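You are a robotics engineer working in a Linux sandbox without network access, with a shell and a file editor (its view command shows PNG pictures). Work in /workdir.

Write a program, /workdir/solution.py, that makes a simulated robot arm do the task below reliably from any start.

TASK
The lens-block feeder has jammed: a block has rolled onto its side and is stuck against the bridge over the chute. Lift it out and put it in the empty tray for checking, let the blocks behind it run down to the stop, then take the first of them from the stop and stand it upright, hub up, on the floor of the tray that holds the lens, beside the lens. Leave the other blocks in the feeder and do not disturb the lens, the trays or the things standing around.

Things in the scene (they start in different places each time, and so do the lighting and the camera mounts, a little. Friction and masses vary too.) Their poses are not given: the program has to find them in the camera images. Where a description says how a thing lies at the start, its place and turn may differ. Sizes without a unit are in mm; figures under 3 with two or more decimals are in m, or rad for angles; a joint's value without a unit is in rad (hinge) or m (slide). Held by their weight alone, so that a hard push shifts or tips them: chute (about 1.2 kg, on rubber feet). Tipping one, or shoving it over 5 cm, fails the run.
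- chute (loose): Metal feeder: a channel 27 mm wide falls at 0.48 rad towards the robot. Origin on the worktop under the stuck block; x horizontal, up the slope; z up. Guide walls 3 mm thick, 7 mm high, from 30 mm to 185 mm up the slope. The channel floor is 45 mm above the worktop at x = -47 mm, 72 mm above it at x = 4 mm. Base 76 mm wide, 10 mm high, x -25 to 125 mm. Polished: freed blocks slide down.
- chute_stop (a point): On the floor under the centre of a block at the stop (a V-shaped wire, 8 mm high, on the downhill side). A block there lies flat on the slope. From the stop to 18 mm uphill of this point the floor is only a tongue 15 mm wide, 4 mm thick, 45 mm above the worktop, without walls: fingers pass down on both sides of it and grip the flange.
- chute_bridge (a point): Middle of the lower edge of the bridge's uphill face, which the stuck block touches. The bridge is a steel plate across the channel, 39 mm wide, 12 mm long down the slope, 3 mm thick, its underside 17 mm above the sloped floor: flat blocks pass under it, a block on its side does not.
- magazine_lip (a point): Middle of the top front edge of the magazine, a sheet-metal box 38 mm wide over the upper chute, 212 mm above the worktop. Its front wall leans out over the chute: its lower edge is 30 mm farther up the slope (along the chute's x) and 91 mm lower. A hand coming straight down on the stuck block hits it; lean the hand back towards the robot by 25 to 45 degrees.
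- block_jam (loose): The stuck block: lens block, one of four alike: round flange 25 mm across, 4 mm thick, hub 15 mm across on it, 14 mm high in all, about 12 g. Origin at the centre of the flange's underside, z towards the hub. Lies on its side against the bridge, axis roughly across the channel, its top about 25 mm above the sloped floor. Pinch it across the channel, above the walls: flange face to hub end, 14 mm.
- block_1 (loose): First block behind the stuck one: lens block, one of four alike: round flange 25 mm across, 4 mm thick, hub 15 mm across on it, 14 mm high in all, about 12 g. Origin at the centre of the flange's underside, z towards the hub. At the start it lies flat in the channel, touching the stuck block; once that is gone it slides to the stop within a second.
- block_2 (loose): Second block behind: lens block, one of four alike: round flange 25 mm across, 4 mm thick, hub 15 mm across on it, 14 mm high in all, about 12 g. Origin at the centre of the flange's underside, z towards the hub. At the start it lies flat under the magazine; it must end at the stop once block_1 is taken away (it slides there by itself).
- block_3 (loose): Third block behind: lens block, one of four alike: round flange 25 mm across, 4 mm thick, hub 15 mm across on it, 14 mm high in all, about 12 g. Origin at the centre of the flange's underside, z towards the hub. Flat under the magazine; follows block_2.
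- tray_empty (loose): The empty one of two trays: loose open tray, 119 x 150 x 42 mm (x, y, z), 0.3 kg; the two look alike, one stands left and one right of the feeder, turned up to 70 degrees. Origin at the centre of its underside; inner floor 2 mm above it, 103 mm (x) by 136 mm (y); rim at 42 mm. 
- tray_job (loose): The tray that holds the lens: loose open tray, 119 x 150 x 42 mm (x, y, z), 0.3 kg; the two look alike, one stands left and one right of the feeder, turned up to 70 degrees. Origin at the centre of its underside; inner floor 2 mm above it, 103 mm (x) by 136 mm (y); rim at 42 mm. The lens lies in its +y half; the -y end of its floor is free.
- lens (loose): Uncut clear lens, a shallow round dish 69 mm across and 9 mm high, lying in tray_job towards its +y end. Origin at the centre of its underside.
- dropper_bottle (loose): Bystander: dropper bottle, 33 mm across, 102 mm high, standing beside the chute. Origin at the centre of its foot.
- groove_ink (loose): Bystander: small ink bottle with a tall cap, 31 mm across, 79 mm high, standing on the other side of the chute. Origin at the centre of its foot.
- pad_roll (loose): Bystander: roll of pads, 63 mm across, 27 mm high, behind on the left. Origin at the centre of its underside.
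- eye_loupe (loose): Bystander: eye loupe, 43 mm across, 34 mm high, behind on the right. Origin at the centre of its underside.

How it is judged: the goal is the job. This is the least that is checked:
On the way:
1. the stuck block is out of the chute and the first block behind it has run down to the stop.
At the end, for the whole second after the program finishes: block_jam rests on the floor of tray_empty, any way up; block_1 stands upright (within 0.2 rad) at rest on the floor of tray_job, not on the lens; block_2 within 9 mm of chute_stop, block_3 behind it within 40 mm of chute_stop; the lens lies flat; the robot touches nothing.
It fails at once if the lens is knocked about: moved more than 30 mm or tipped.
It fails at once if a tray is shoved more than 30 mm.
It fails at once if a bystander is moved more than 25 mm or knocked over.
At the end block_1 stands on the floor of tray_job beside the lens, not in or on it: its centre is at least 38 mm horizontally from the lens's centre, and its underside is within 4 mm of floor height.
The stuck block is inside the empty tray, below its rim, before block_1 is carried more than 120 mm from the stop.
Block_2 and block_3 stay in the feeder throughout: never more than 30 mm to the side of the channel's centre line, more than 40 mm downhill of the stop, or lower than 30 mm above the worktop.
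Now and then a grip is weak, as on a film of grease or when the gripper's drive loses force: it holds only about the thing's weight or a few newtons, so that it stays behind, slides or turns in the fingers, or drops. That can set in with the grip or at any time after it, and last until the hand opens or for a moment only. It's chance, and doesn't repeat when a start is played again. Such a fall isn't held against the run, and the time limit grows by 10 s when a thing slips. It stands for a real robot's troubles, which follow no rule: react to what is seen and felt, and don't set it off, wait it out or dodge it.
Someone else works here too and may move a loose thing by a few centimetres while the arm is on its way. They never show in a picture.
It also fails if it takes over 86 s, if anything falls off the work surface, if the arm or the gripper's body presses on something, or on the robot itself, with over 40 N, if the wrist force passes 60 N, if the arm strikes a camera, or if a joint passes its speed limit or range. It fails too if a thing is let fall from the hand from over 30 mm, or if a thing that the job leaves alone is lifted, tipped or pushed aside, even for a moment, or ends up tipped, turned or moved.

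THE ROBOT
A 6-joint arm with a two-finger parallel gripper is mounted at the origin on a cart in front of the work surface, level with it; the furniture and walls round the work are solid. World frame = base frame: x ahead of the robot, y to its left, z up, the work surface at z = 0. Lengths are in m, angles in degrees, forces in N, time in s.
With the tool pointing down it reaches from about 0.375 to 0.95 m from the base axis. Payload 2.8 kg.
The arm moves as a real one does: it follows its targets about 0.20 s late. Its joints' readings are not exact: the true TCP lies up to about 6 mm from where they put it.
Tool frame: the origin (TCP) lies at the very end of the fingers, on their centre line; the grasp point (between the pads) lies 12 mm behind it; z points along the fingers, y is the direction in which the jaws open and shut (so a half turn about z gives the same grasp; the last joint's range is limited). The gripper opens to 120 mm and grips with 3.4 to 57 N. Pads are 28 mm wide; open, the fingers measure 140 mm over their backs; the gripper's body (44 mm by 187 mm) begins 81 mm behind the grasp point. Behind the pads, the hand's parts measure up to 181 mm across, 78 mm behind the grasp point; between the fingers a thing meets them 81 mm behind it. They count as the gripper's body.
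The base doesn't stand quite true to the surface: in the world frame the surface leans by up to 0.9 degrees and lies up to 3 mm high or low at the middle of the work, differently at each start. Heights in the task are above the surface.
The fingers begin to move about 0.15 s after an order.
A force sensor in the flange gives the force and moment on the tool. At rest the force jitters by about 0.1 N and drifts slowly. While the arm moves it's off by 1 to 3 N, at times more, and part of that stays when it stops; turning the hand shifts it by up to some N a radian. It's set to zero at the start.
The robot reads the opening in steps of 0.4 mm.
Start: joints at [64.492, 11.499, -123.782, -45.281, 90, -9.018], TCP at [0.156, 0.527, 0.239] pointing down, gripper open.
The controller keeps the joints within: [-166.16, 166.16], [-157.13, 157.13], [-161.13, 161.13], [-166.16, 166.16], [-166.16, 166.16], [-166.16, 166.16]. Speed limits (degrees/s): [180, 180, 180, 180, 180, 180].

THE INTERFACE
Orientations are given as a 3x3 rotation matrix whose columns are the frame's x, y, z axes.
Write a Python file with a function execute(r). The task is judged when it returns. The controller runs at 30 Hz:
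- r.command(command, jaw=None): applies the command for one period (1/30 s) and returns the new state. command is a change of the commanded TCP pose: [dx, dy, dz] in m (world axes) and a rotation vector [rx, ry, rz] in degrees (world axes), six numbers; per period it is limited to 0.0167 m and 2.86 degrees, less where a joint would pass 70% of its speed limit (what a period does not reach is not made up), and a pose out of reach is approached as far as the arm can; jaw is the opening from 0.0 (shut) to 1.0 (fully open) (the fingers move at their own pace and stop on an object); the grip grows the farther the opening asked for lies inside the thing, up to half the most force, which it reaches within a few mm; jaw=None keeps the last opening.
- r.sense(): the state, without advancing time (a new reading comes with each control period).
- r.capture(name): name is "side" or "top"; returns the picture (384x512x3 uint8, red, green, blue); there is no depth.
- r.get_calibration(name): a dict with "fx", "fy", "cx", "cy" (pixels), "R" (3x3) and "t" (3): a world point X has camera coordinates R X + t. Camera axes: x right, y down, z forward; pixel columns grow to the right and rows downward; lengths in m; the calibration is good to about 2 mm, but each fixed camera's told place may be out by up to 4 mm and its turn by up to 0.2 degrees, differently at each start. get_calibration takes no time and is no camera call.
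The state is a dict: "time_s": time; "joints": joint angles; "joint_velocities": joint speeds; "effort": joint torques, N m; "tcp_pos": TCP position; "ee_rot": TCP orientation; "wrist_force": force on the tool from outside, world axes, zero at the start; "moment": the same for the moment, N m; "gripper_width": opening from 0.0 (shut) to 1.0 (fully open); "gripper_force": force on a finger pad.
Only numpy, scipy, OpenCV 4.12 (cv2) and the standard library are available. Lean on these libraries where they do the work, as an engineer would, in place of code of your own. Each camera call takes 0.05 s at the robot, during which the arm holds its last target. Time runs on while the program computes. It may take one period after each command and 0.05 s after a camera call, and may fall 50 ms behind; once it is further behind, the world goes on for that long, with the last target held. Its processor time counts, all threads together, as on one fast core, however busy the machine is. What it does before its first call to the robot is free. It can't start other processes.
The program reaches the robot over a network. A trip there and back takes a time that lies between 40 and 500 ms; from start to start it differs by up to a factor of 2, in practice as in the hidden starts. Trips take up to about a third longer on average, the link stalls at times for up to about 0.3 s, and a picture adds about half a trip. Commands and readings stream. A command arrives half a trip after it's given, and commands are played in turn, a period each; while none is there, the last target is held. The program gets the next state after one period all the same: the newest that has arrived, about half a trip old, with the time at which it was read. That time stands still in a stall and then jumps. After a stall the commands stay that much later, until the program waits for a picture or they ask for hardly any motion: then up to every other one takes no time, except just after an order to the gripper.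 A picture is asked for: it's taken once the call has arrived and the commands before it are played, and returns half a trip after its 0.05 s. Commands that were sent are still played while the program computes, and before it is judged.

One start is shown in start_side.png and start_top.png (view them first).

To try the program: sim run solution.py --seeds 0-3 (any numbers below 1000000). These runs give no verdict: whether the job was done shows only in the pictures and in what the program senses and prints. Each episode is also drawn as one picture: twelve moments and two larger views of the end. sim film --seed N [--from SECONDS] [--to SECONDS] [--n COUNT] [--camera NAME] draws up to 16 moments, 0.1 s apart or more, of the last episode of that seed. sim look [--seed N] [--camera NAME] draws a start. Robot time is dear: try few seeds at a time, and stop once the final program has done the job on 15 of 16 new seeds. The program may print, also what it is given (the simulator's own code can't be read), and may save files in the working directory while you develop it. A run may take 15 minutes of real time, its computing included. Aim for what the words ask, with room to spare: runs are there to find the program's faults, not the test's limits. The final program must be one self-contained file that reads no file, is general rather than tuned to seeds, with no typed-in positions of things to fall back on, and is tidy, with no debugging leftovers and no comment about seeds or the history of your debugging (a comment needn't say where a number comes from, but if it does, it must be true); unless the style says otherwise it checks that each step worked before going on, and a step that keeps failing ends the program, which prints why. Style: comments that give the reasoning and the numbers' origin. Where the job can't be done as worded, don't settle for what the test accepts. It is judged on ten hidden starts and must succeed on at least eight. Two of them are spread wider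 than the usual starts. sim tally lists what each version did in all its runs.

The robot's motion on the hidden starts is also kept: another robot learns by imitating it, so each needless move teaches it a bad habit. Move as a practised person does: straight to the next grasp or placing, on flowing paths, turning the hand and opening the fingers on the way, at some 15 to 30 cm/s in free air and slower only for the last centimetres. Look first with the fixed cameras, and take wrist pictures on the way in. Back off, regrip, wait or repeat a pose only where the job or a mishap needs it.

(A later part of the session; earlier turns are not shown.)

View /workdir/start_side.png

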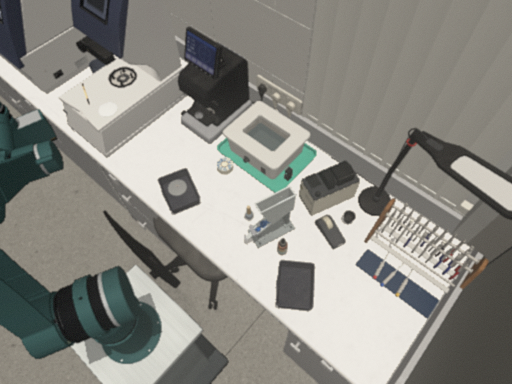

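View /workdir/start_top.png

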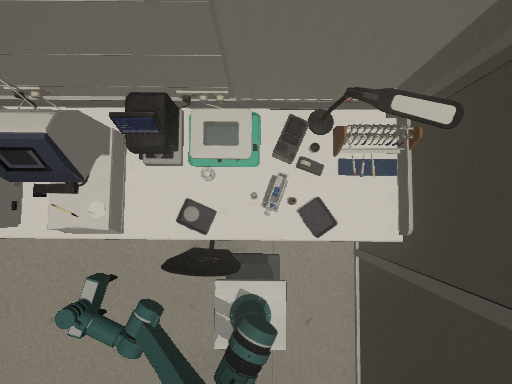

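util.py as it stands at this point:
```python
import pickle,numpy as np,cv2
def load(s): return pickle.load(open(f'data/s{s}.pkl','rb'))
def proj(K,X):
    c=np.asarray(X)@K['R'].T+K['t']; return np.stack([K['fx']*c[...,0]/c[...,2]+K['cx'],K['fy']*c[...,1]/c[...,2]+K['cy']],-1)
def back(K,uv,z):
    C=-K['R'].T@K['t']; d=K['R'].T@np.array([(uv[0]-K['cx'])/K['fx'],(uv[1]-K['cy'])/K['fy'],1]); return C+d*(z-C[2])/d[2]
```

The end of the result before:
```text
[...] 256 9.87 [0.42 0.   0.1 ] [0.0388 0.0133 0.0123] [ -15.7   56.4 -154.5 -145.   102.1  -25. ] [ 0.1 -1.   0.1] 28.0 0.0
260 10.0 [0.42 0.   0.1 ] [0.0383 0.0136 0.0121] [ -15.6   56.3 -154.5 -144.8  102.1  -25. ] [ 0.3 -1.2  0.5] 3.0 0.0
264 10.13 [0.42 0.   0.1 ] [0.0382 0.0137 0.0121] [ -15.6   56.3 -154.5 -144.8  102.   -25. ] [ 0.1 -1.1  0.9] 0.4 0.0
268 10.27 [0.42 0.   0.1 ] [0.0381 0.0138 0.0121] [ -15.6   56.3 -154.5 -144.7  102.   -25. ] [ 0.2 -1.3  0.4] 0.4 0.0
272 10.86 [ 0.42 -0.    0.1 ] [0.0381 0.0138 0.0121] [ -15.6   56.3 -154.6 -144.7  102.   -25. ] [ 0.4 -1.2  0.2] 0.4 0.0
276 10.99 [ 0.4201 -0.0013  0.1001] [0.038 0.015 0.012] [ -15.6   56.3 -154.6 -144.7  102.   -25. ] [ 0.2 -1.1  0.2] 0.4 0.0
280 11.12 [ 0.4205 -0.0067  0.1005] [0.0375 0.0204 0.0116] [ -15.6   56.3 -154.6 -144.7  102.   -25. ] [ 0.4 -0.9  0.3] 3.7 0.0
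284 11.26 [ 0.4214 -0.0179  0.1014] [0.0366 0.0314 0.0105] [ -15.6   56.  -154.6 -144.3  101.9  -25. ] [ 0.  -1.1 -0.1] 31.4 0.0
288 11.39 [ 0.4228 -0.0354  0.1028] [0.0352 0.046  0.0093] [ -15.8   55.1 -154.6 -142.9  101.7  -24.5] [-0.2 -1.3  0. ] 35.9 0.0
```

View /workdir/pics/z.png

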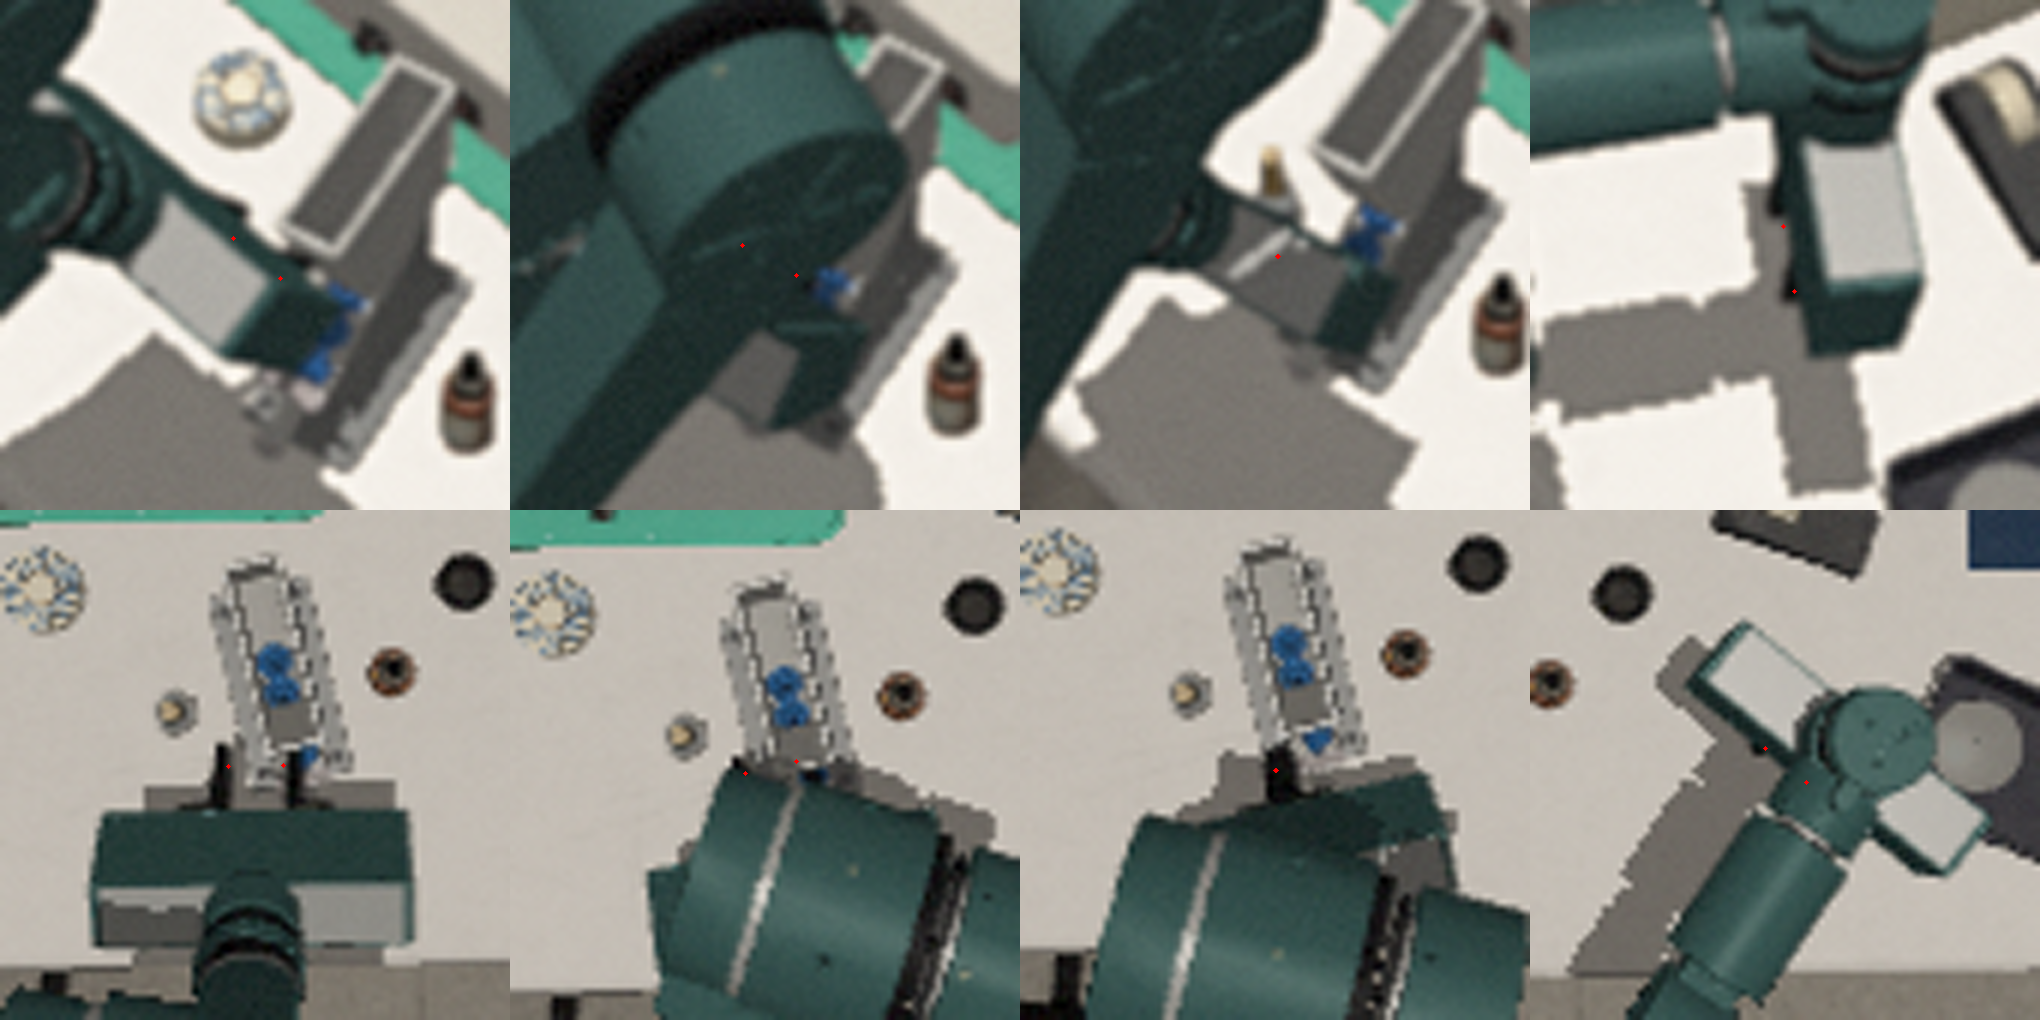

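```bash
cd /workdir; cat > kin.py <<'E'
from util import *
from scipy.optimize import least_squares
from scipy.spatial.transform import Rotation as Ro
np.set_printoptions(precision=5,suppress=True,linewidth=200)
d=pickle.load(open('data/ex1.pkl','rb'))
S=[l[3] for l in d['log']][::6]
Q=np.radians([s['joints'] for s in S]);P=np.array([s['tcp_pos'] for s in S]);RR=np.array([s['ee_rot'] for s in S])
import itertools
def rot(a,t): return Ro.from_rotvec(np.outer(t,np.eye(3)[a])).as_matrix()
best=[]
for sg in itertools.product((1,-1),repeat=5):
  for a5,a6 in ((2,1),(0,1),(2,0),(0,2)):
    R1=rot(2,Q[:,0]);R2=R1@rot(1,sg[0]*Q[:,1]);R3=R2@rot(1,sg[1]*Q[:,2]);R4=R3@rot(1,sg[2]*Q[:,3]);R5=R4@rot(a5,sg[3]*Q[:,4]);R6=R5@rot(a6,sg[4]*Q[:,5])
    M=R6.transpose(0,2,1)@RR
    A=np.concatenate([np.tile(np.eye(3),(len(Q),1,1)),R1,R2,R3,R4,R5],2).reshape(-1,18)
    x=np.linalg.lstsq(A,P.ravel(),rcond=1e-6)[0]
    best.append((M.std(0).sum()+np.abs(A@x-P.ravel()).max(),np.abs(A@x-P.ravel()).max(),sg,a5,a6,M[0],x.reshape(-1,3)))
best.sort(key=lambda b:b[0])
for b in best[:2]: print(*b,sep='\n')
E
python3 kin.py
```

```text
2.534043053534991e-15
6.938893903907228e-16
(1, -1, 1, 1, -1)
2
1
[[ 0. -1. -0.]
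 [-0.  0. -1.]
 [ 1.  0. -0.]]
[[ 0.       0.       0.16493]
 [ 0.       0.02156  0.16493]
 [-0.       0.02156  0.41934]
 [-0.       0.02156  0.36902]
 [-0.       0.02156  0.09998]
 [-0.      -0.24006  0.09998]]
0.8440514546556039
0.00500685959769262
(1, -1, 1, -1, 1)
2
1
[[ 0.       1.       0.00007]
 [ 0.00001 -0.00007  1.     ]
 [ 1.       0.      -0.00001]]
[[ 0.00029  0.00095  0.16456]
 [-0.02861  0.03919  0.16456]
 [-0.00369  0.03919  0.42057]
 [-0.01283  0.03919  0.37128]
 [ 0.47456  0.03919  0.10961]
 [ 0.07094 -0.22742  0.10961]]
```

```bash
cd /workdir; cat > kin.py <<'E'
from util import *
from scipy.spatial.transform import Rotation as Ro
np.set_printoptions(precision=3,suppress=True,linewidth=200)
D1,A2,A3,D4,D5,D6=.32986,.41934,.36902,.08624,.19996,.24006
def ori(yaw,lean): return (Ro.from_euler('z',yaw,degrees=True)*Ro.from_euler('y',-lean,degrees=True)).as_matrix()@np.diag([1.,-1,-1])
def ik(p,R):
    w=p-D6*R[:,2]; q1=np.arctan2(w[1],w[0])-np.arcsin(D4/np.hypot(w[0],w[1]))
    Z=Ro.from_euler('z',q1).as_matrix(); w=Z.T@w; R=Z.T@R; a=R[:,2]
    q5=np.arccos(-a[1]); ph=np.arctan2(-a[2],a[0])
    e=np.array([np.sin(ph),0,np.cos(ph)])
    q6=np.arctan2(-e@R[:,1],e@R[:,0])
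    u=w-D5*e-[0,0,D1]; L2=u[0]**2+u[2]**2
    b=np.arccos(np.clip((L2-A2**2-A3**2)/(2*A2*A3),-1,1))
    q2=np.arctan2(u[0],u[2])-np.arctan2(A3*np.sin(b),A2+A3*np.cos(b))
    return np.degrees([q1,q2,-b,ph-q2-b,q5,q6])
if __name__=='__main__':
  d=pickle.load(open('data/ex1.pkl','rb'))
  for im,s in d['pics']: print(s['joints'],ik(s['tcp_pos'],s['ee_rot']))
  for x in (.44,.47,.5,.54):
    for yaw in (-25,0,25):
      print(x,yaw,*[ik(np.array([x,0,.085]),ori(yaw,l))[1:4].round(0) for l in (20,25,30,35,40,45)],'| stop',*[ik(np.array([x-.047,0,.042]),ori(yaw,l))[1:4].round(0) for l in (15,27.5)])
E
python3 kin.py
```

```text
[  64.486   11.777 -124.147  -45.024   89.996   -9.017] [  64.485   11.775 -124.149  -45.025   89.996   -9.018]
[ -11.361   43.696 -155.609 -138.882   95.393   -9.868] [ -11.363   43.698 -155.61  -138.886   95.394   -9.869]
[ -18.539   68.69  -149.589 -166.146  109.959  -23.651] [ -18.541   68.693 -149.59  -166.15   109.961  -23.652]
[ -15.565   56.28  -154.553 -144.736  102.013  -25.041] [ -15.566   56.283 -154.555 -144.74   102.014  -25.043]
[ -35.662   24.738 -130.514  -64.394   90.13     4.335] [ -35.663   24.737 -130.516  -64.395   90.13     4.334]
[ -28.309   17.853 -141.356  -67.827   98.981  -98.426] [ -28.311   17.852 -141.358  -67.828   98.981  -98.427]
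0.44 -25 [  55. -153. -138.] [  63. -153. -150.] [  70. -152. -161.] [  77. -150. -170.] [  82. -147. -177.] [  86. -144. -183.] | stop [  67. -156. -148.] [  86. -152. -175.]
0.44 0 [  57. -155. -141.] [  66. -154. -154.] [  74. -153. -166.] [  81. -151. -176.] [  86. -149. -184.] [  91. -145. -190.] | stop [  69. -157. -151.] [  90. -154. -180.]
0.44 25 [  52. -155. -131.] [  59. -156. -143.] [  67. -155. -153.] [  74. -155. -163.] [  81. -153. -170.] [  86. -151. -177.] | stop [  65. -158. -143.] [  85. -157. -170.]
0.47 -25 [  52. -149. -130.] [  58. -149. -141.] [  65. -148. -152.] [  71. -146. -161.] [  77. -144. -169.] [  82. -141. -175.] | stop [  61. -152. -138.] [  79. -150. -165.]
0.47 0 [  53. -150. -133.] [  60. -150. -145.] [  68. -150. -156.] [  74. -148. -166.] [  80. -146. -175.] [  86. -143. -182.] | stop [  63. -153. -140.] [  82. -151. -169.]
0.47 25 [  48. -150. -124.] [  55. -151. -134.] [  62. -151. -145.] [  68. -151. -154.] [  75. -149. -162.] [  80. -147. -168.] | stop [  59. -154. -134.] [  77. -153. -159.]
0.5 -25 [  49. -145. -123.] [  55. -145. -134.] [  61. -144. -144.] [  67. -143. -153.] [  73. -141. -161.] [  78. -138. -168.] | stop [  57. -148. -130.] [  73. -146. -156.]
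0.5 0 [  50. -146. -126.] [  57. -146. -137.] [  63. -146. -148.] [  70. -144. -158.] [  76. -142. -167.] [  81. -140. -174.] | stop [  58. -149. -132.] [  76. -148. -160.]
0.5 25 [  47. -146. -118.] [  52. -147. -128.] [  58. -147. -137.] [  64. -147. -146.] [  70. -145. -154.] [  76. -143. -161.] | stop [  55. -149. -126.] [  71. -150. -150.]
0.54 -25 [  48. -139. -115.] [  53. -139. -126.] [  58. -139. -135.] [  64. -138. -144.] [  69. -136. -152.] [  74. -133. -159.] | stop [  54. -143. -120.] [  68. -142. -146.]
0.54 0 [  48. -140. -118.] [  54. -140. -129.] [  60. -140. -139.] [  65. -139. -149.] [  71. -137. -158.] [  76. -135. -165.] | stop [  54. -143. -122.] [  70. -143. -150.]
0.54 25 [  45. -140. -111.] [  50. -141. -120.] [  55. -141. -129.] [  60. -141. -138.] [  66. -140. -146.] [  71. -138. -153.] | stop [  52. -143. -117.] [  65. -144. -140.]
```

```bash
cd /workdir; cat > rim.py <<'E'
from util import *
from scipy.optimize import minimize
from scipy.ndimage import map_coordinates as mc, gaussian_filter as gf
np.set_printoptions(precision=4,suppress=True,linewidth=200)
def W(pose,P):
    c,s=np.cos(pose[2]),np.sin(pose[2]);P=np.asarray(P,float)
    return P@np.array([[c,s,0],[-s,c,0],[0,0,1]])+[pose[0],pose[1],0]
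def rimpts(L,w,z=.212,dz=0):
    t=np.linspace(0,1,30)[:,None];c=np.array([[0,-w,z],[L,-w,z+dz],[L,w,z+dz],[0,w,z]])
    return np.vstack([c[i]+(t if i%2==0 else t[::3])*(c[(i+1)%4]-c[i]) for i in range(4)])
def blue(im):
    f=im.astype(float); return np.minimum(f[...,2]-f[...,0],2*(f[...,2]-f[...,1]))
if __name__=='__main__':
  out={}
  for s in range(20):
    d=load(s); b=blue(d['top'][0]); b[:150]=0;b[240:]=0;b[:,:200]=0;b[:,310:]=0
    v,u=np.nonzero(b>35); k=(abs(u-np.median(u))<10)&(abs(v-np.median(v))<22);X=back(d['cal_top'],(u[k].mean(),v[k].mean()),0.1)
    Rg={}
    for c in ('side','top'):
        g=d[c][0].astype(np.float32).min(2); Rg[c]=gf(cv2.morphologyEx(g,cv2.MORPH_TOPHAT,np.ones((3,3)) if c=='top' else np.ones((5,5))),.6)
    def sc(p,cs=('side','top')):
        P=W(p,rimpts(p[3],p[4],p[5],p[6])); return -sum(mc(Rg[c],proj(d['cal_'+c],P).T[::-1],order=1).mean() for c in cs)
    C=[(X[0]-.04*np.cos(a)+dx,X[1]-.04*np.sin(a)+dy,a,.115,.018,.212,0) for a in np.radians(np.arange(-30,31,3)) for dx in np.arange(-.018,.019,.003) for dy in np.arange(-.009,.01,.003)]
    p=np.array(min(C,key=sc)); S=np.array([.002,.002,.02,.003,.001,.003,.003])
    for i in range(2):
        r=minimize(lambda x:sc(p+x*S),np.zeros(7),method='Nelder-Mead',options=dict(initial_simplex=np.vstack([np.zeros(7),np.eye(7)]))); p=p+r.x*S
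    print(s,p,np.degrees(p[2]).round(1),round(r.fun,1)); out[s]=p
  pickle.dump(out,open('data/rim.pkl','wb'))
E
python3 rim.py
```

```text
0 [0.5182 0.121  0.1847 0.0936 0.0175 0.2202 0.003 ] 10.6 -64.0
1 [ 0.4724 -0.0537 -0.0843  0.1168  0.018   0.1985  0.0022] -4.8 -49.8
2 [0.4835 0.0349 0.1338 0.1128 0.0175 0.2219 0.0108] 7.7 -87.2
3 [ 0.4839 -0.0101  0.2236  0.1201  0.0174  0.2116  0.0042] 12.8 -70.4
4 [ 0.4904 -0.0426 -0.1158  0.1244  0.0174  0.2133 -0.0003] -6.6 -84.4
5 [ 0.5077 -0.0124 -0.4117  0.1205  0.0175  0.2158 -0.0007] -23.6 -101.4
6 [ 0.4821 -0.0558 -0.2944  0.1191  0.0169  0.2246  0.003 ] -16.9 -75.8
7 [ 0.53   -0.0089 -0.2775  0.1192  0.0175  0.2153  0.0023] -15.9 -93.3
8 [ 0.5362  0.0398  0.1758  0.1164  0.0176  0.1984 -0.0025] 10.1 -94.2
9 [ 0.5621 -0.0185  0.143   0.0993  0.0174  0.2252 -0.0063] 8.2 -80.8
10 [ 0.5339 -0.0222  0.2496  0.1197  0.017   0.2259  0.0068] 14.3 -61.8
11 [ 0.5129  0.0859 -0.3454  0.1186  0.0175  0.2268 -0.0046] -19.8 -57.2
12 [ 0.5157  0.0991  0.1367  0.1219  0.0175  0.2145 -0.0006] 7.8 -91.8
13 [ 0.4602 -0.0535 -0.2793  0.1182  0.0174  0.2105  0.0027] -16.0 -70.5
14 [ 0.5269  0.0285 -0.1204  0.1223  0.0177  0.2026 -0.0016] -6.9 -73.3
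15 [ 0.4741  0.0441 -0.4796  0.1066  0.0177  0.2069 -0.0003] -27.5 -81.2
16 [ 0.5173 -0.035   0.176   0.1227  0.0176  0.2241 -0.0142] 10.1 -90.3
17 [ 0.4972  0.0605 -0.2201  0.1222  0.0177  0.2059 -0.0004] -12.6 -69.9
18 [ 0.4903 -0.1156 -0.1933  0.1207  0.0176  0.2092  0.0084] -11.1 -64.0
19 [0.4549 0.044  0.0536 0.1228 0.0177 0.2045 0.0038] 3.1 -78.5
```

```bash
cd /workdir; cat > rim2.py <<'E'
from rim import *
o=pickle.load(open('data/rim.pkl','rb'));out={}
for s in range(20):
    d=load(s);res={}
    for c in ('side','top'):
        g=d[c][0].astype(np.float32).min(2); Rg=gf(cv2.morphologyEx(g,cv2.MORPH_TOPHAT,np.ones((3,3)) if c=='top' else np.ones((5,5))),.6)
        sc=lambda p:-np.sqrt(mc(Rg,proj(d['cal_'+c],W(p,rimpts(.121,.0175))).T[::-1],order=1)).mean()
        p=np.array(min([o[s][:3]+[dx,dy,a] for dx in np.arange(-.024,.018,.002) for dy in np.arange(-.01,.011,.002) for a in (-.03,0,.03)],key=sc));S=np.array([.002,.002,.02])
        r=minimize(lambda x:sc(p+x*S),np.zeros(3),method='Nelder-Mead',options=dict(initial_simplex=np.vstack([np.zeros(3),np.eye(3)]))); res[c]=p+r.x*S
    print(s,res['top'],(res['side']-res['top'])*[1000,1000,57.3]); out[s]=res
pickle.dump(out,open('data/rim2.pkl','wb'))
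def rect(s,c,P):
    d=load(s);uv=proj(d['cal_'+c],W(out[s][c],P)).astype(np.float32)
    return cv2.remap(d[c][0],uv[...,0],uv[...,1],cv2.INTER_CUBIC).astype(float)
def grid(I,x0,y0,k=5):
    I=np.clip((I-40)*1.4,0,255).astype(np.uint8)[...,::-1].copy()
    for x in range(-80,141,20):
        cv2.line(I,((x-x0)*k,0),((x-x0)*k,12),(0,0,255));cv2.putText(I,str(x),((x-x0)*k,24),0,.4,(0,0,255))
    for y in range(-60,240,20):
        cv2.line(I,(0,(y0-y)*k),(12,(y0-y)*k),(0,0,255));cv2.putText(I,str(y),(14,(y0-y)*k),0,.4,(0,0,255))
    return I
x,z=np.meshgrid(np.arange(-80,140,.2)/1e3,np.arange(230,-10,-.2)/1e3)
A=np.mean([rect(s,'side',np.stack([x,x*0-.018,z],-1)) for s in (5,6,7,11,13,15,17,18)],0)
x,y=np.meshgrid(np.arange(-80,140,.2)/1e3,np.arange(60,-60,-.2)/1e3)
P=np.stack([x,y,.07+x*.52+.008],-1)
B=np.mean([rect(s,'top',P) for s in range(20)],0);C=np.mean([rect(s,'side',P) for s in range(20)],0)
cv2.imwrite('pics/z.png',cv2.hconcat([grid(A,-80,230),cv2.vconcat([grid(B,-80,60),grid(C,-80,60)])]))
E
python3 rim2.py
```

View /workdir/pics/z.png

```text
0 [0.5199 0.1215 0.1887] [-4.9142  4.0076 -0.2585]
1 [ 0.4718 -0.0529 -0.0855] [ 0.8921 -6.0928  0.3749]
2 [0.4855 0.035  0.1474] [0.5556 5.5552 0.6772]
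3 [ 0.4835 -0.0102  0.2254] [1.8119 0.4914 0.5134]
4 [ 0.4903 -0.0426 -0.1134] [ 4.0318  0.388  -0.4296]
5 [ 0.5076 -0.0122 -0.4111] [ 1.89    1.309  -0.2037]
6 [ 0.4827 -0.0567 -0.2836] [ 4.3803  6.3254 -0.149 ]
7 [ 0.5312 -0.0097 -0.2715] [-0.7915  3.1485 -0.025 ]
8 [0.5293 0.0383 0.1707] [ 2.2037 -5.4486  0.7889]
9 [ 0.5422 -0.0209  0.133 ] [-8.3211  2.3224  0.8509]
10 [ 0.5356 -0.0225  0.2515] [0.6273 6.4333 0.24  ]
11 [ 0.5127  0.0876 -0.3532] [9.1414 3.7796 0.0293]
12 [0.5171 0.0989 0.1407] [-2.5931  1.9343 -0.6533]
13 [ 0.4612 -0.054  -0.2775] [-3.2542  0.5767  0.5265]
14 [ 0.5267  0.0281 -0.1228] [-4.9921 -4.0423  0.1969]
15 [ 0.4603  0.0505 -0.4758] [-0.1284 -2.6776 -0.2922]
16 [ 0.5186 -0.0344  0.1663] [-9.1872  1.5315 -0.9295]
17 [ 0.4927  0.0612 -0.2194] [ 2.7407 -3.8683 -0.2859]
18 [ 0.491  -0.1163 -0.1892] [-1.6508  0.3058  1.407 ]
19 [0.4533 0.0437 0.0547] [ 1.6735 -3.6197  1.1342]
```

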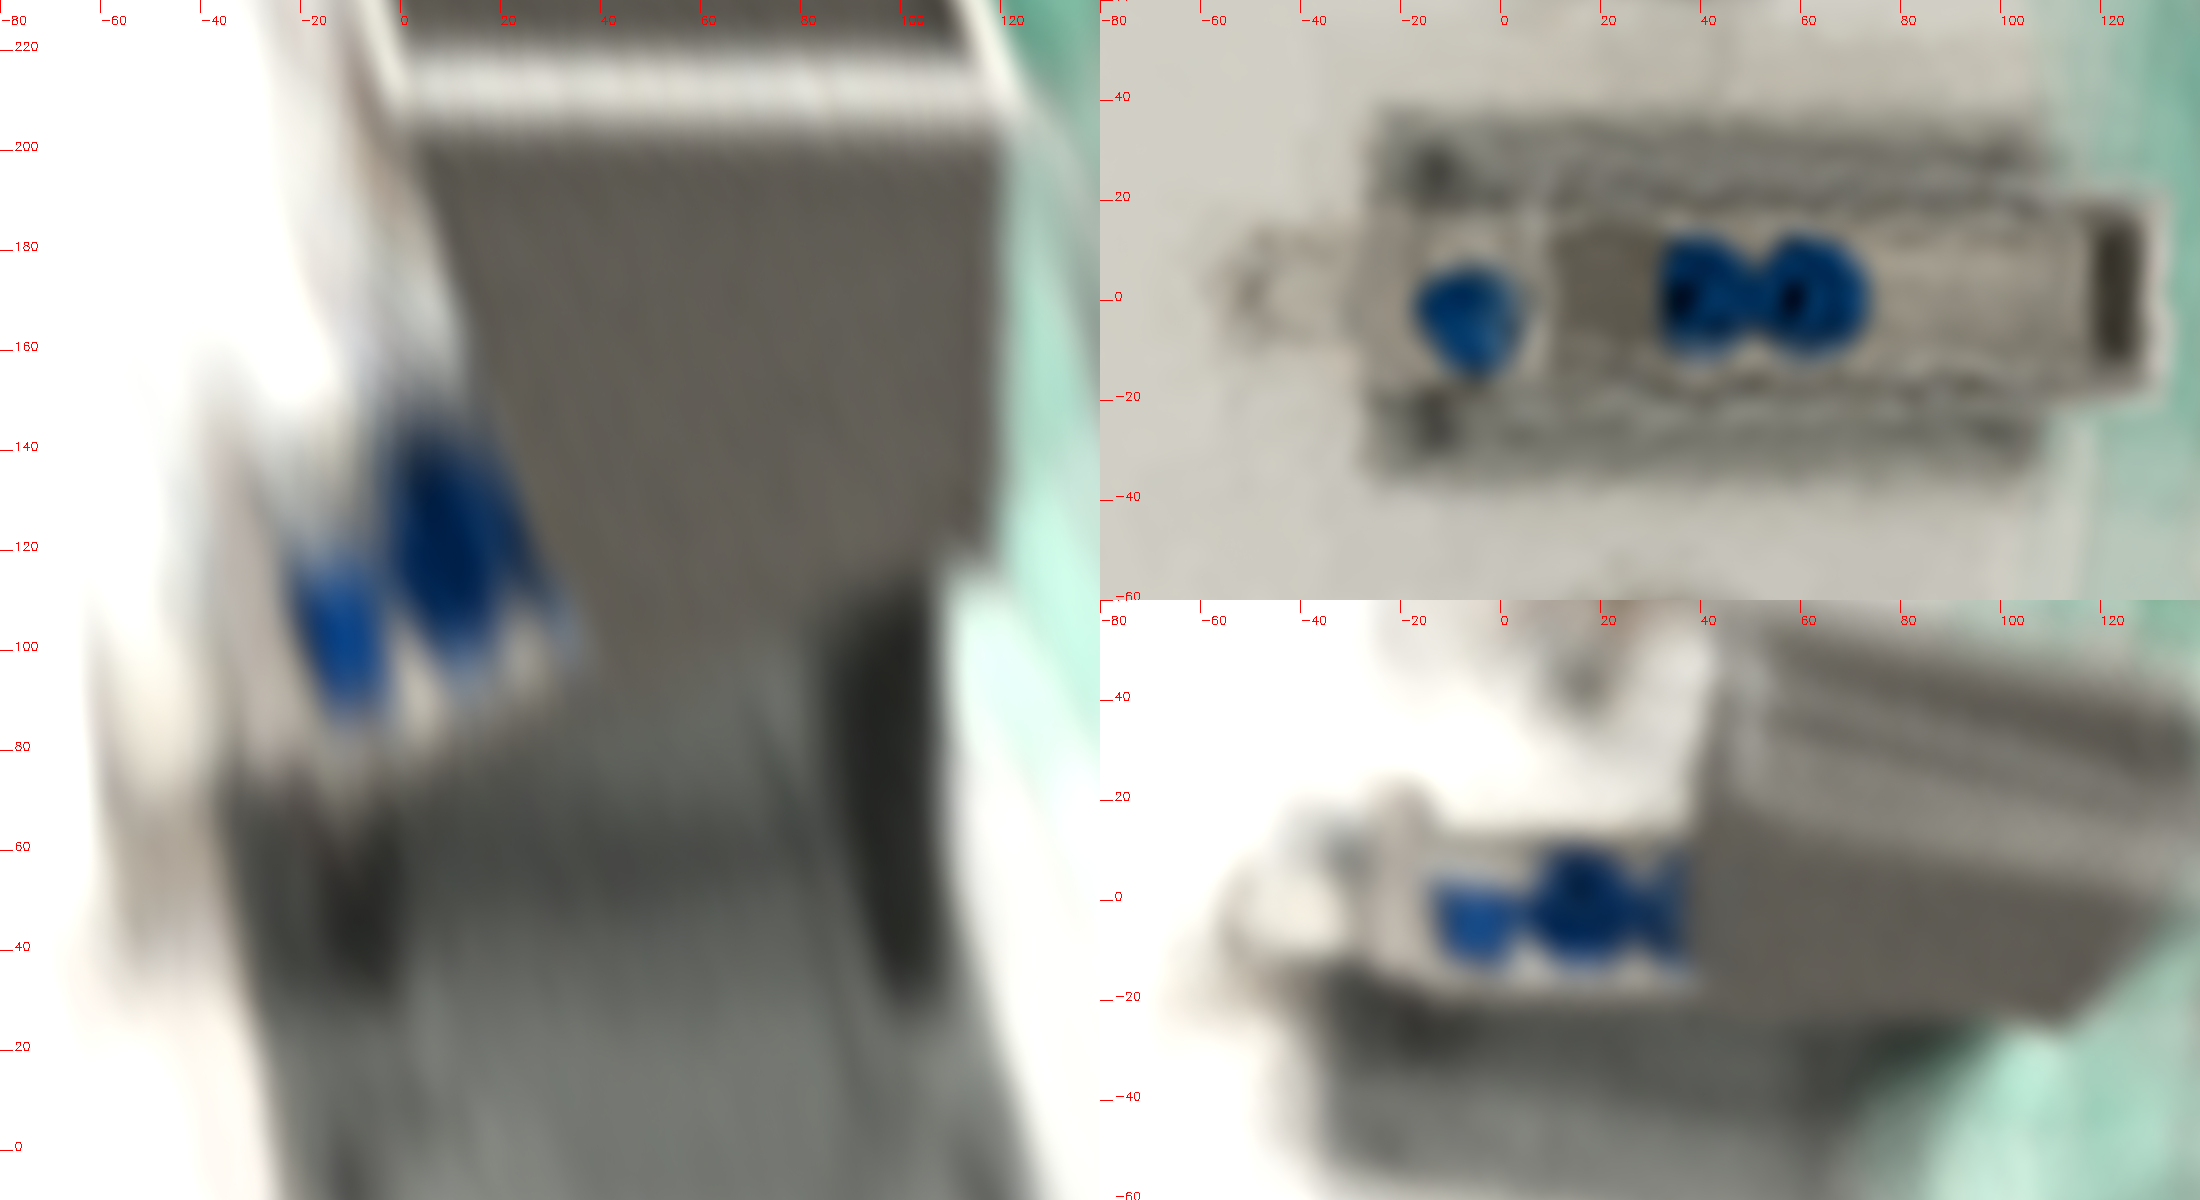

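```bash
cd /workdir; cat > ex2.py <<'E'
import numpy as np, pickle, cv2
from scipy.spatial.transform import Rotation as Ro
def ori(yaw,lean,spin=0): return (Ro.from_euler('z',yaw,degrees=True)*Ro.from_euler('y',-lean,degrees=True)*Ro.from_euler('z',spin,degrees=True)).as_matrix()@np.diag([1.,-1,-1])
def execute(r):
    log=[];pics=[]
    s=r.sense(); P=[s['tcp_pos'].copy(),s['ee_rot'].copy()]
    def step(d,jaw=None):
        s=r.command(d,jaw); log.append((P[0].copy(),P[1].copy(),jaw,s)); return s
    def wait(n,jaw=None):
        for i in range(n): s=step(np.zeros(6),jaw)
        print(np.round(P[0],4),np.round(s['tcp_pos'],4),np.round(s['joints'],1),np.round(s['wrist_force'],1),np.degrees(Ro.from_matrix(s['ee_rot']@P[1].T).as_rotvec()).round(2),s['gripper_width'])
    def move(p,R,T,jaw=None):
        n=int(T*30); dp=np.array(p)-P[0]; rv=Ro.from_matrix(R@P[1].T).as_rotvec()
        u=np.linspace(0,1,n+1); u=10*u**3-15*u**4+6*u**5
        for k in np.diff(u):
            P[0]=P[0]+dp*k; P[1]=Ro.from_rotvec(rv*k).as_matrix()@P[1]
            step(np.r_[dp*k,np.degrees(rv*k)],jaw)
    def snap():
        pics.append(({c:r.capture(c) for c in ('side','top')},r.sense()))
    move([0.5,0.25,0.55],ori(25,30),2.5,0.3)
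    move([0.53,0.0,1.1],ori(0,90),3,0.3); wait(15); snap()
    move([0.53,0.0,1.1],ori(0,90,90),2,0.3); wait(15); snap()
    move([0.53,0.0,1.1],ori(0,90,45),1.2,0.3); wait(15); snap()
    move([0.46,-0.2,0.45],ori(-15,10),3.5,0.25)
    move([0.44,-0.22,0.015],ori(-15,10),2.2,0.25); wait(10)
    f0=r.sense()['wrist_force']
    for i in range(150):
        P[0][2]-=.006/30; s=step([0,0,-.006/30,0,0,0])
        if s['wrist_force'][2]-f0[2]>3: break
    wait(30)
    move(P[0]+[0,0,.02],P[1],.6); wait(12)
    pickle.dump(dict(log=log,pics=pics,cal={c:r.get_calibration(c) for c in ('side','top')}),open('data/ex2.pkl','wb'))
E
sim run ex2.py --seeds 3; python3 - <<'E'
from util import *
np.set_printoptions(precision=4,suppress=True,linewidth=200)
d=pickle.load(open('data/ex2.pkl','rb'))
row=[]
for im,s in d['pics']:
    c='top';K=d['cal'][c];p=proj(K,s['tcp_pos']).astype(int);print(p)
    I=cv2.resize(np.uint8(255*(im[c][p[1]-30:p[1]+190,p[0]-110:p[0]+110,::-1]/255.)**.55),None,fx=3,fy=3,interpolation=cv2.INTER_CUBIC)
    for sg in (-1,1):
      for x in (-.014,.014):
        q=(proj(K,s['tcp_pos']+x*s['ee_rot'][:,0]+sg*s['ee_rot'][:,1]*s['gripper_width']*.06)-p+[110,30]+.5)*3
        cv2.circle(I,tuple(q.astype(int)),2,(0,0,255),-1)
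    row.append(I)
cv2.imwrite('pics/z.png',cv2.hconcat(row))
for p,R,j,s in d['log'][-100::2]: print(round(s['time_s'],2),p*1e3,s['tcp_pos']*1e3,s['wrist_force'].round(1))
E
```

View /workdir/pics/z.png

```text
seed 3: ran (25.62 s)
  peaks (forces smoothed over 0.04 s; joint_speed as a share of its limit): {'wrist_N': 20.72, 'joint_speed': 0.49}
  printed:
    [0.53 0.   1.1 ] [0.5318 0.0048 1.1069] [-16.1  -7.1 -71.9 -65.8 106.    0.2] [-0.4 -1.  -0. ] [-0.03 -0.97 -0.13] 0.2990006662225183
    [0.53 0.   1.1 ] [0.5341 0.0039 1.1055] [-17.   -7.1 -71.5 -64.5 108.  -89.9] [-0.9  0.6 -0.1] [ 0.09 -0.06  0.94] 0.2990006662225183
    [0.53 0.   1.1 ] [0.5301 0.0042 1.1086] [-16.9  -7.2 -71.7 -65.4 107.4 -44.9] [-0.7 -0.8  0.7] [-0.13 -0.88  0.49] 0.2990006662225183
    [ 0.44  -0.22   0.015] [ 0.4415 -0.2153  0.0217] [ -38.1   53.5 -141.5 -115.    94.1  -22.7] [-0.2 -1.5 -0.5] [-0.36 -0.73 -0.09] 0.24916722185209858
    [ 0.44  -0.22  -0.013] [ 0.4423 -0.2155 -0.0043] [ -38.1   59.2 -139.6 -119.3   94.2  -22.8] [-8.7  2.7 18.2] [-0.55 -1.09  0.01] 0.24916722185209858
    [ 0.44  -0.22   0.007] [ 0.4424 -0.2157  0.0134] [ -38.1   55.4 -140.8 -116.4   94.1  -22.8] [-0.1 -1.2 -0.5] [-0.42 -0.92 -0.02] 0.24916722185209858
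seed 3 drawn, picture: /workdir/pics/film_22_3.png
1 run
[236 136]
[236 136]
[235 137]
20.9 [ 440.  -220.    -5.2] [ 442.1025 -215.4355    3.4215] [ 0.3 -1.7 -0.1]
20.97 [ 440.  -220.    -5.6] [ 442.104  -215.4437    3.0141] [ 0.4 -1.1  0.1]
21.03 [ 440. -220.   -6.] [ 442.098  -215.4651    2.6261] [ 0.5 -1.2  0.5]
21.1 [ 440.  -220.    -6.4] [ 442.095  -215.4439    2.225 ] [-0.2 -1.5  0.4]
21.17 [ 440.  -220.    -6.8] [ 442.0861 -215.4487    1.8155] [-0.1 -1.7  0.5]
21.23 [ 440.  -220.    -7.2] [ 442.0813 -215.4469    1.4137] [ 0.  -1.4  0.5]
21.3 [ 440.  -220.    -7.6] [ 442.0913 -215.4418    1.0288] [-0.  -1.8  1. ]
21.37 [ 440. -220.   -8.] [ 442.1198 -215.4619    0.6355] [ 0.3 -1.5  0.4]
21.43 [ 440.  -220.    -8.4] [ 442.1162 -215.4551    0.2306] [ 0.5 -1.6  0.3]
21.5 [ 440.  -220.    -8.8] [ 442.1186 -215.449    -0.1588] [ 0.3 -1.6  0.3]
21.57 [ 440.  -220.    -9.2] [ 442.1002 -215.477    -0.5726] [ 0.2 -2.   0.5]
21.63 [ 440.  -220.    -9.6] [ 442.0981 -215.4354   -0.9804] [-0.2 -1.6  0.3]
21.7 [ 440. -220.  -10.] [ 442.0845 -215.4391   -1.3918] [ 0.4 -1.5  0.6]
21.77 [ 440.  -220.   -10.4] [ 442.1106 -215.45     -1.7691] [ 0.2 -1.5  0.9]
21.83 [ 440.  -220.   -10.8] [ 442.1009 -215.4496   -2.1791] [ 0.  -1.4  1.3]
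21.9 [ 440.  -220.   -11.2] [ 442.0941 -215.4367   -2.5889] [ 0.4 -1.2  0.3]
21.97 [ 440.  -220.   -11.6] [ 442.104  -215.4437   -2.9816] [ 0.2 -1.1  0.6]
22.03 [ 440. -220.  -12.] [ 442.0986 -215.4241   -3.3862] [ 0.2 -1.1  0.2]
22.1 [ 440.  -220.   -12.4] [ 442.0988 -215.4393   -3.7819] [-0.1 -1.2  0.2]
22.17 [ 440.  -220.   -12.8] [ 442.1571 -215.4744   -3.9726] [-1.1 -1.3  2.3]
22.23 [ 440. -220.  -13.] [ 442.2103 -215.502    -4.0516] [-2.6 -0.5  6.1]
22.3 [ 440. -220.  -13.] [ 442.2353 -215.507    -4.1399] [-4.2  0.6  9.3]
22.37 [ 440. -220.  -13.] [ 442.2614 -215.52     -4.1928] [-5.5  1.3 12.4]
22.43 [ 440. -220.  -13.] [ 442.285  -215.5294   -4.2249] [-7.4  2.  15.4]
22.5 [ 440. -220.  -13.] [ 442.292  -215.5228   -4.2537] [-7.9  2.3 16.7]
22.57 [ 440. -220.  -13.] [ 442.2945 -215.5395   -4.2576] [-8.6  2.6 17.8]
22.63 [ 440. -220.  -13.] [ 442.3111 -215.5365   -4.2523] [-8.6  2.6 18.1]
22.7 [ 440. -220.  -13.] [ 442.3171 -215.5357   -4.2532] [-9.   2.7 18.2]
22.77 [ 440. -220.  -13.] [ 442.3166 -215.5401   -4.245 ] [-8.7  2.6 18.2]
22.83 [ 440. -220.  -13.] [ 442.2963 -215.5219   -4.2597] [-8.7  2.7 18.3]
22.9 [ 440. -220.  -13.] [ 442.2992 -215.5367   -4.2598] [-8.9  2.7 18.5]
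22.97 [ 440. -220.  -13.] [ 442.2841 -215.5185   -4.2722] [-8.8  2.5 18.4]
23.03 [ 440. -220.  -13.] [ 442.2968 -215.533    -4.2684] [-9.1  2.6 18.5]
23.1 [ 440. -220.  -13.] [ 442.3013 -215.5286   -4.2631] [-9.1  2.8 18.5]
23.17 [ 440. -220.  -13.] [ 442.2904 -215.5293   -4.2673] [-8.8  2.9 18.2]
23.23 [ 440.     -220.      -12.9685] [ 442.2904 -215.5152   -4.2606] [-8.7  3.  18.4]
23.3 [ 440.     -220.      -12.2901] [ 442.3057 -215.519    -4.2709] [-8.5  2.5 18.3]
23.37 [ 440.    -220.     -10.301] [ 442.2858 -215.5401   -4.2671] [-8.7  2.7 18.6]
23.43 [ 440.     -220.       -7.0315] [ 442.298  -215.5423   -4.2572] [-8.6  2.6 18.2]
23.5 [ 440. -220.   -3.] [ 442.292  -215.5321   -4.2604] [-8.6  2.5 18.1]
23.57 [ 440.     -220.        1.0315] [ 442.3032 -215.5288   -4.2593] [-8.6  2.9 18.6]
23.63 [ 440.    -220.       4.301] [ 442.289  -215.5356   -4.2009] [-7.7  2.5 15.2]
23.7 [ 440.     -220.        6.2901] [ 443.172  -216.1789   -3.3273] [-0.2 -0.9 -0.8]
23.77 [ 440.     -220.        6.9685] [ 444.1296 -217.2182   -0.0127] [-0.4 -2.1 -0.1]
23.83 [ 440. -220.    7.] [ 443.8133 -216.7159    3.6832] [ 0.3 -0.4  0.3]
23.9 [ 440. -220.    7.] [ 443.4444 -216.5228    7.5162] [ 0.3 -1.2  0.1]
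23.97 [ 440. -220.    7.] [ 443.2372 -216.306    10.5085] [ 0.3 -1.3 -0.2]
24.03 [ 440. -220.    7.] [ 443.0376 -216.1575   12.2711] [ 0.8 -1.4 -0.2]
24.1 [ 440. -220.    7.] [ 442.7723 -215.9681   13.0661] [ 0.5 -1.4 -0.4]
24.17 [ 440. -220.    7.] [ 442.5111 -215.7785   13.355 ] [ 0.2 -1.8 -0.8]
```

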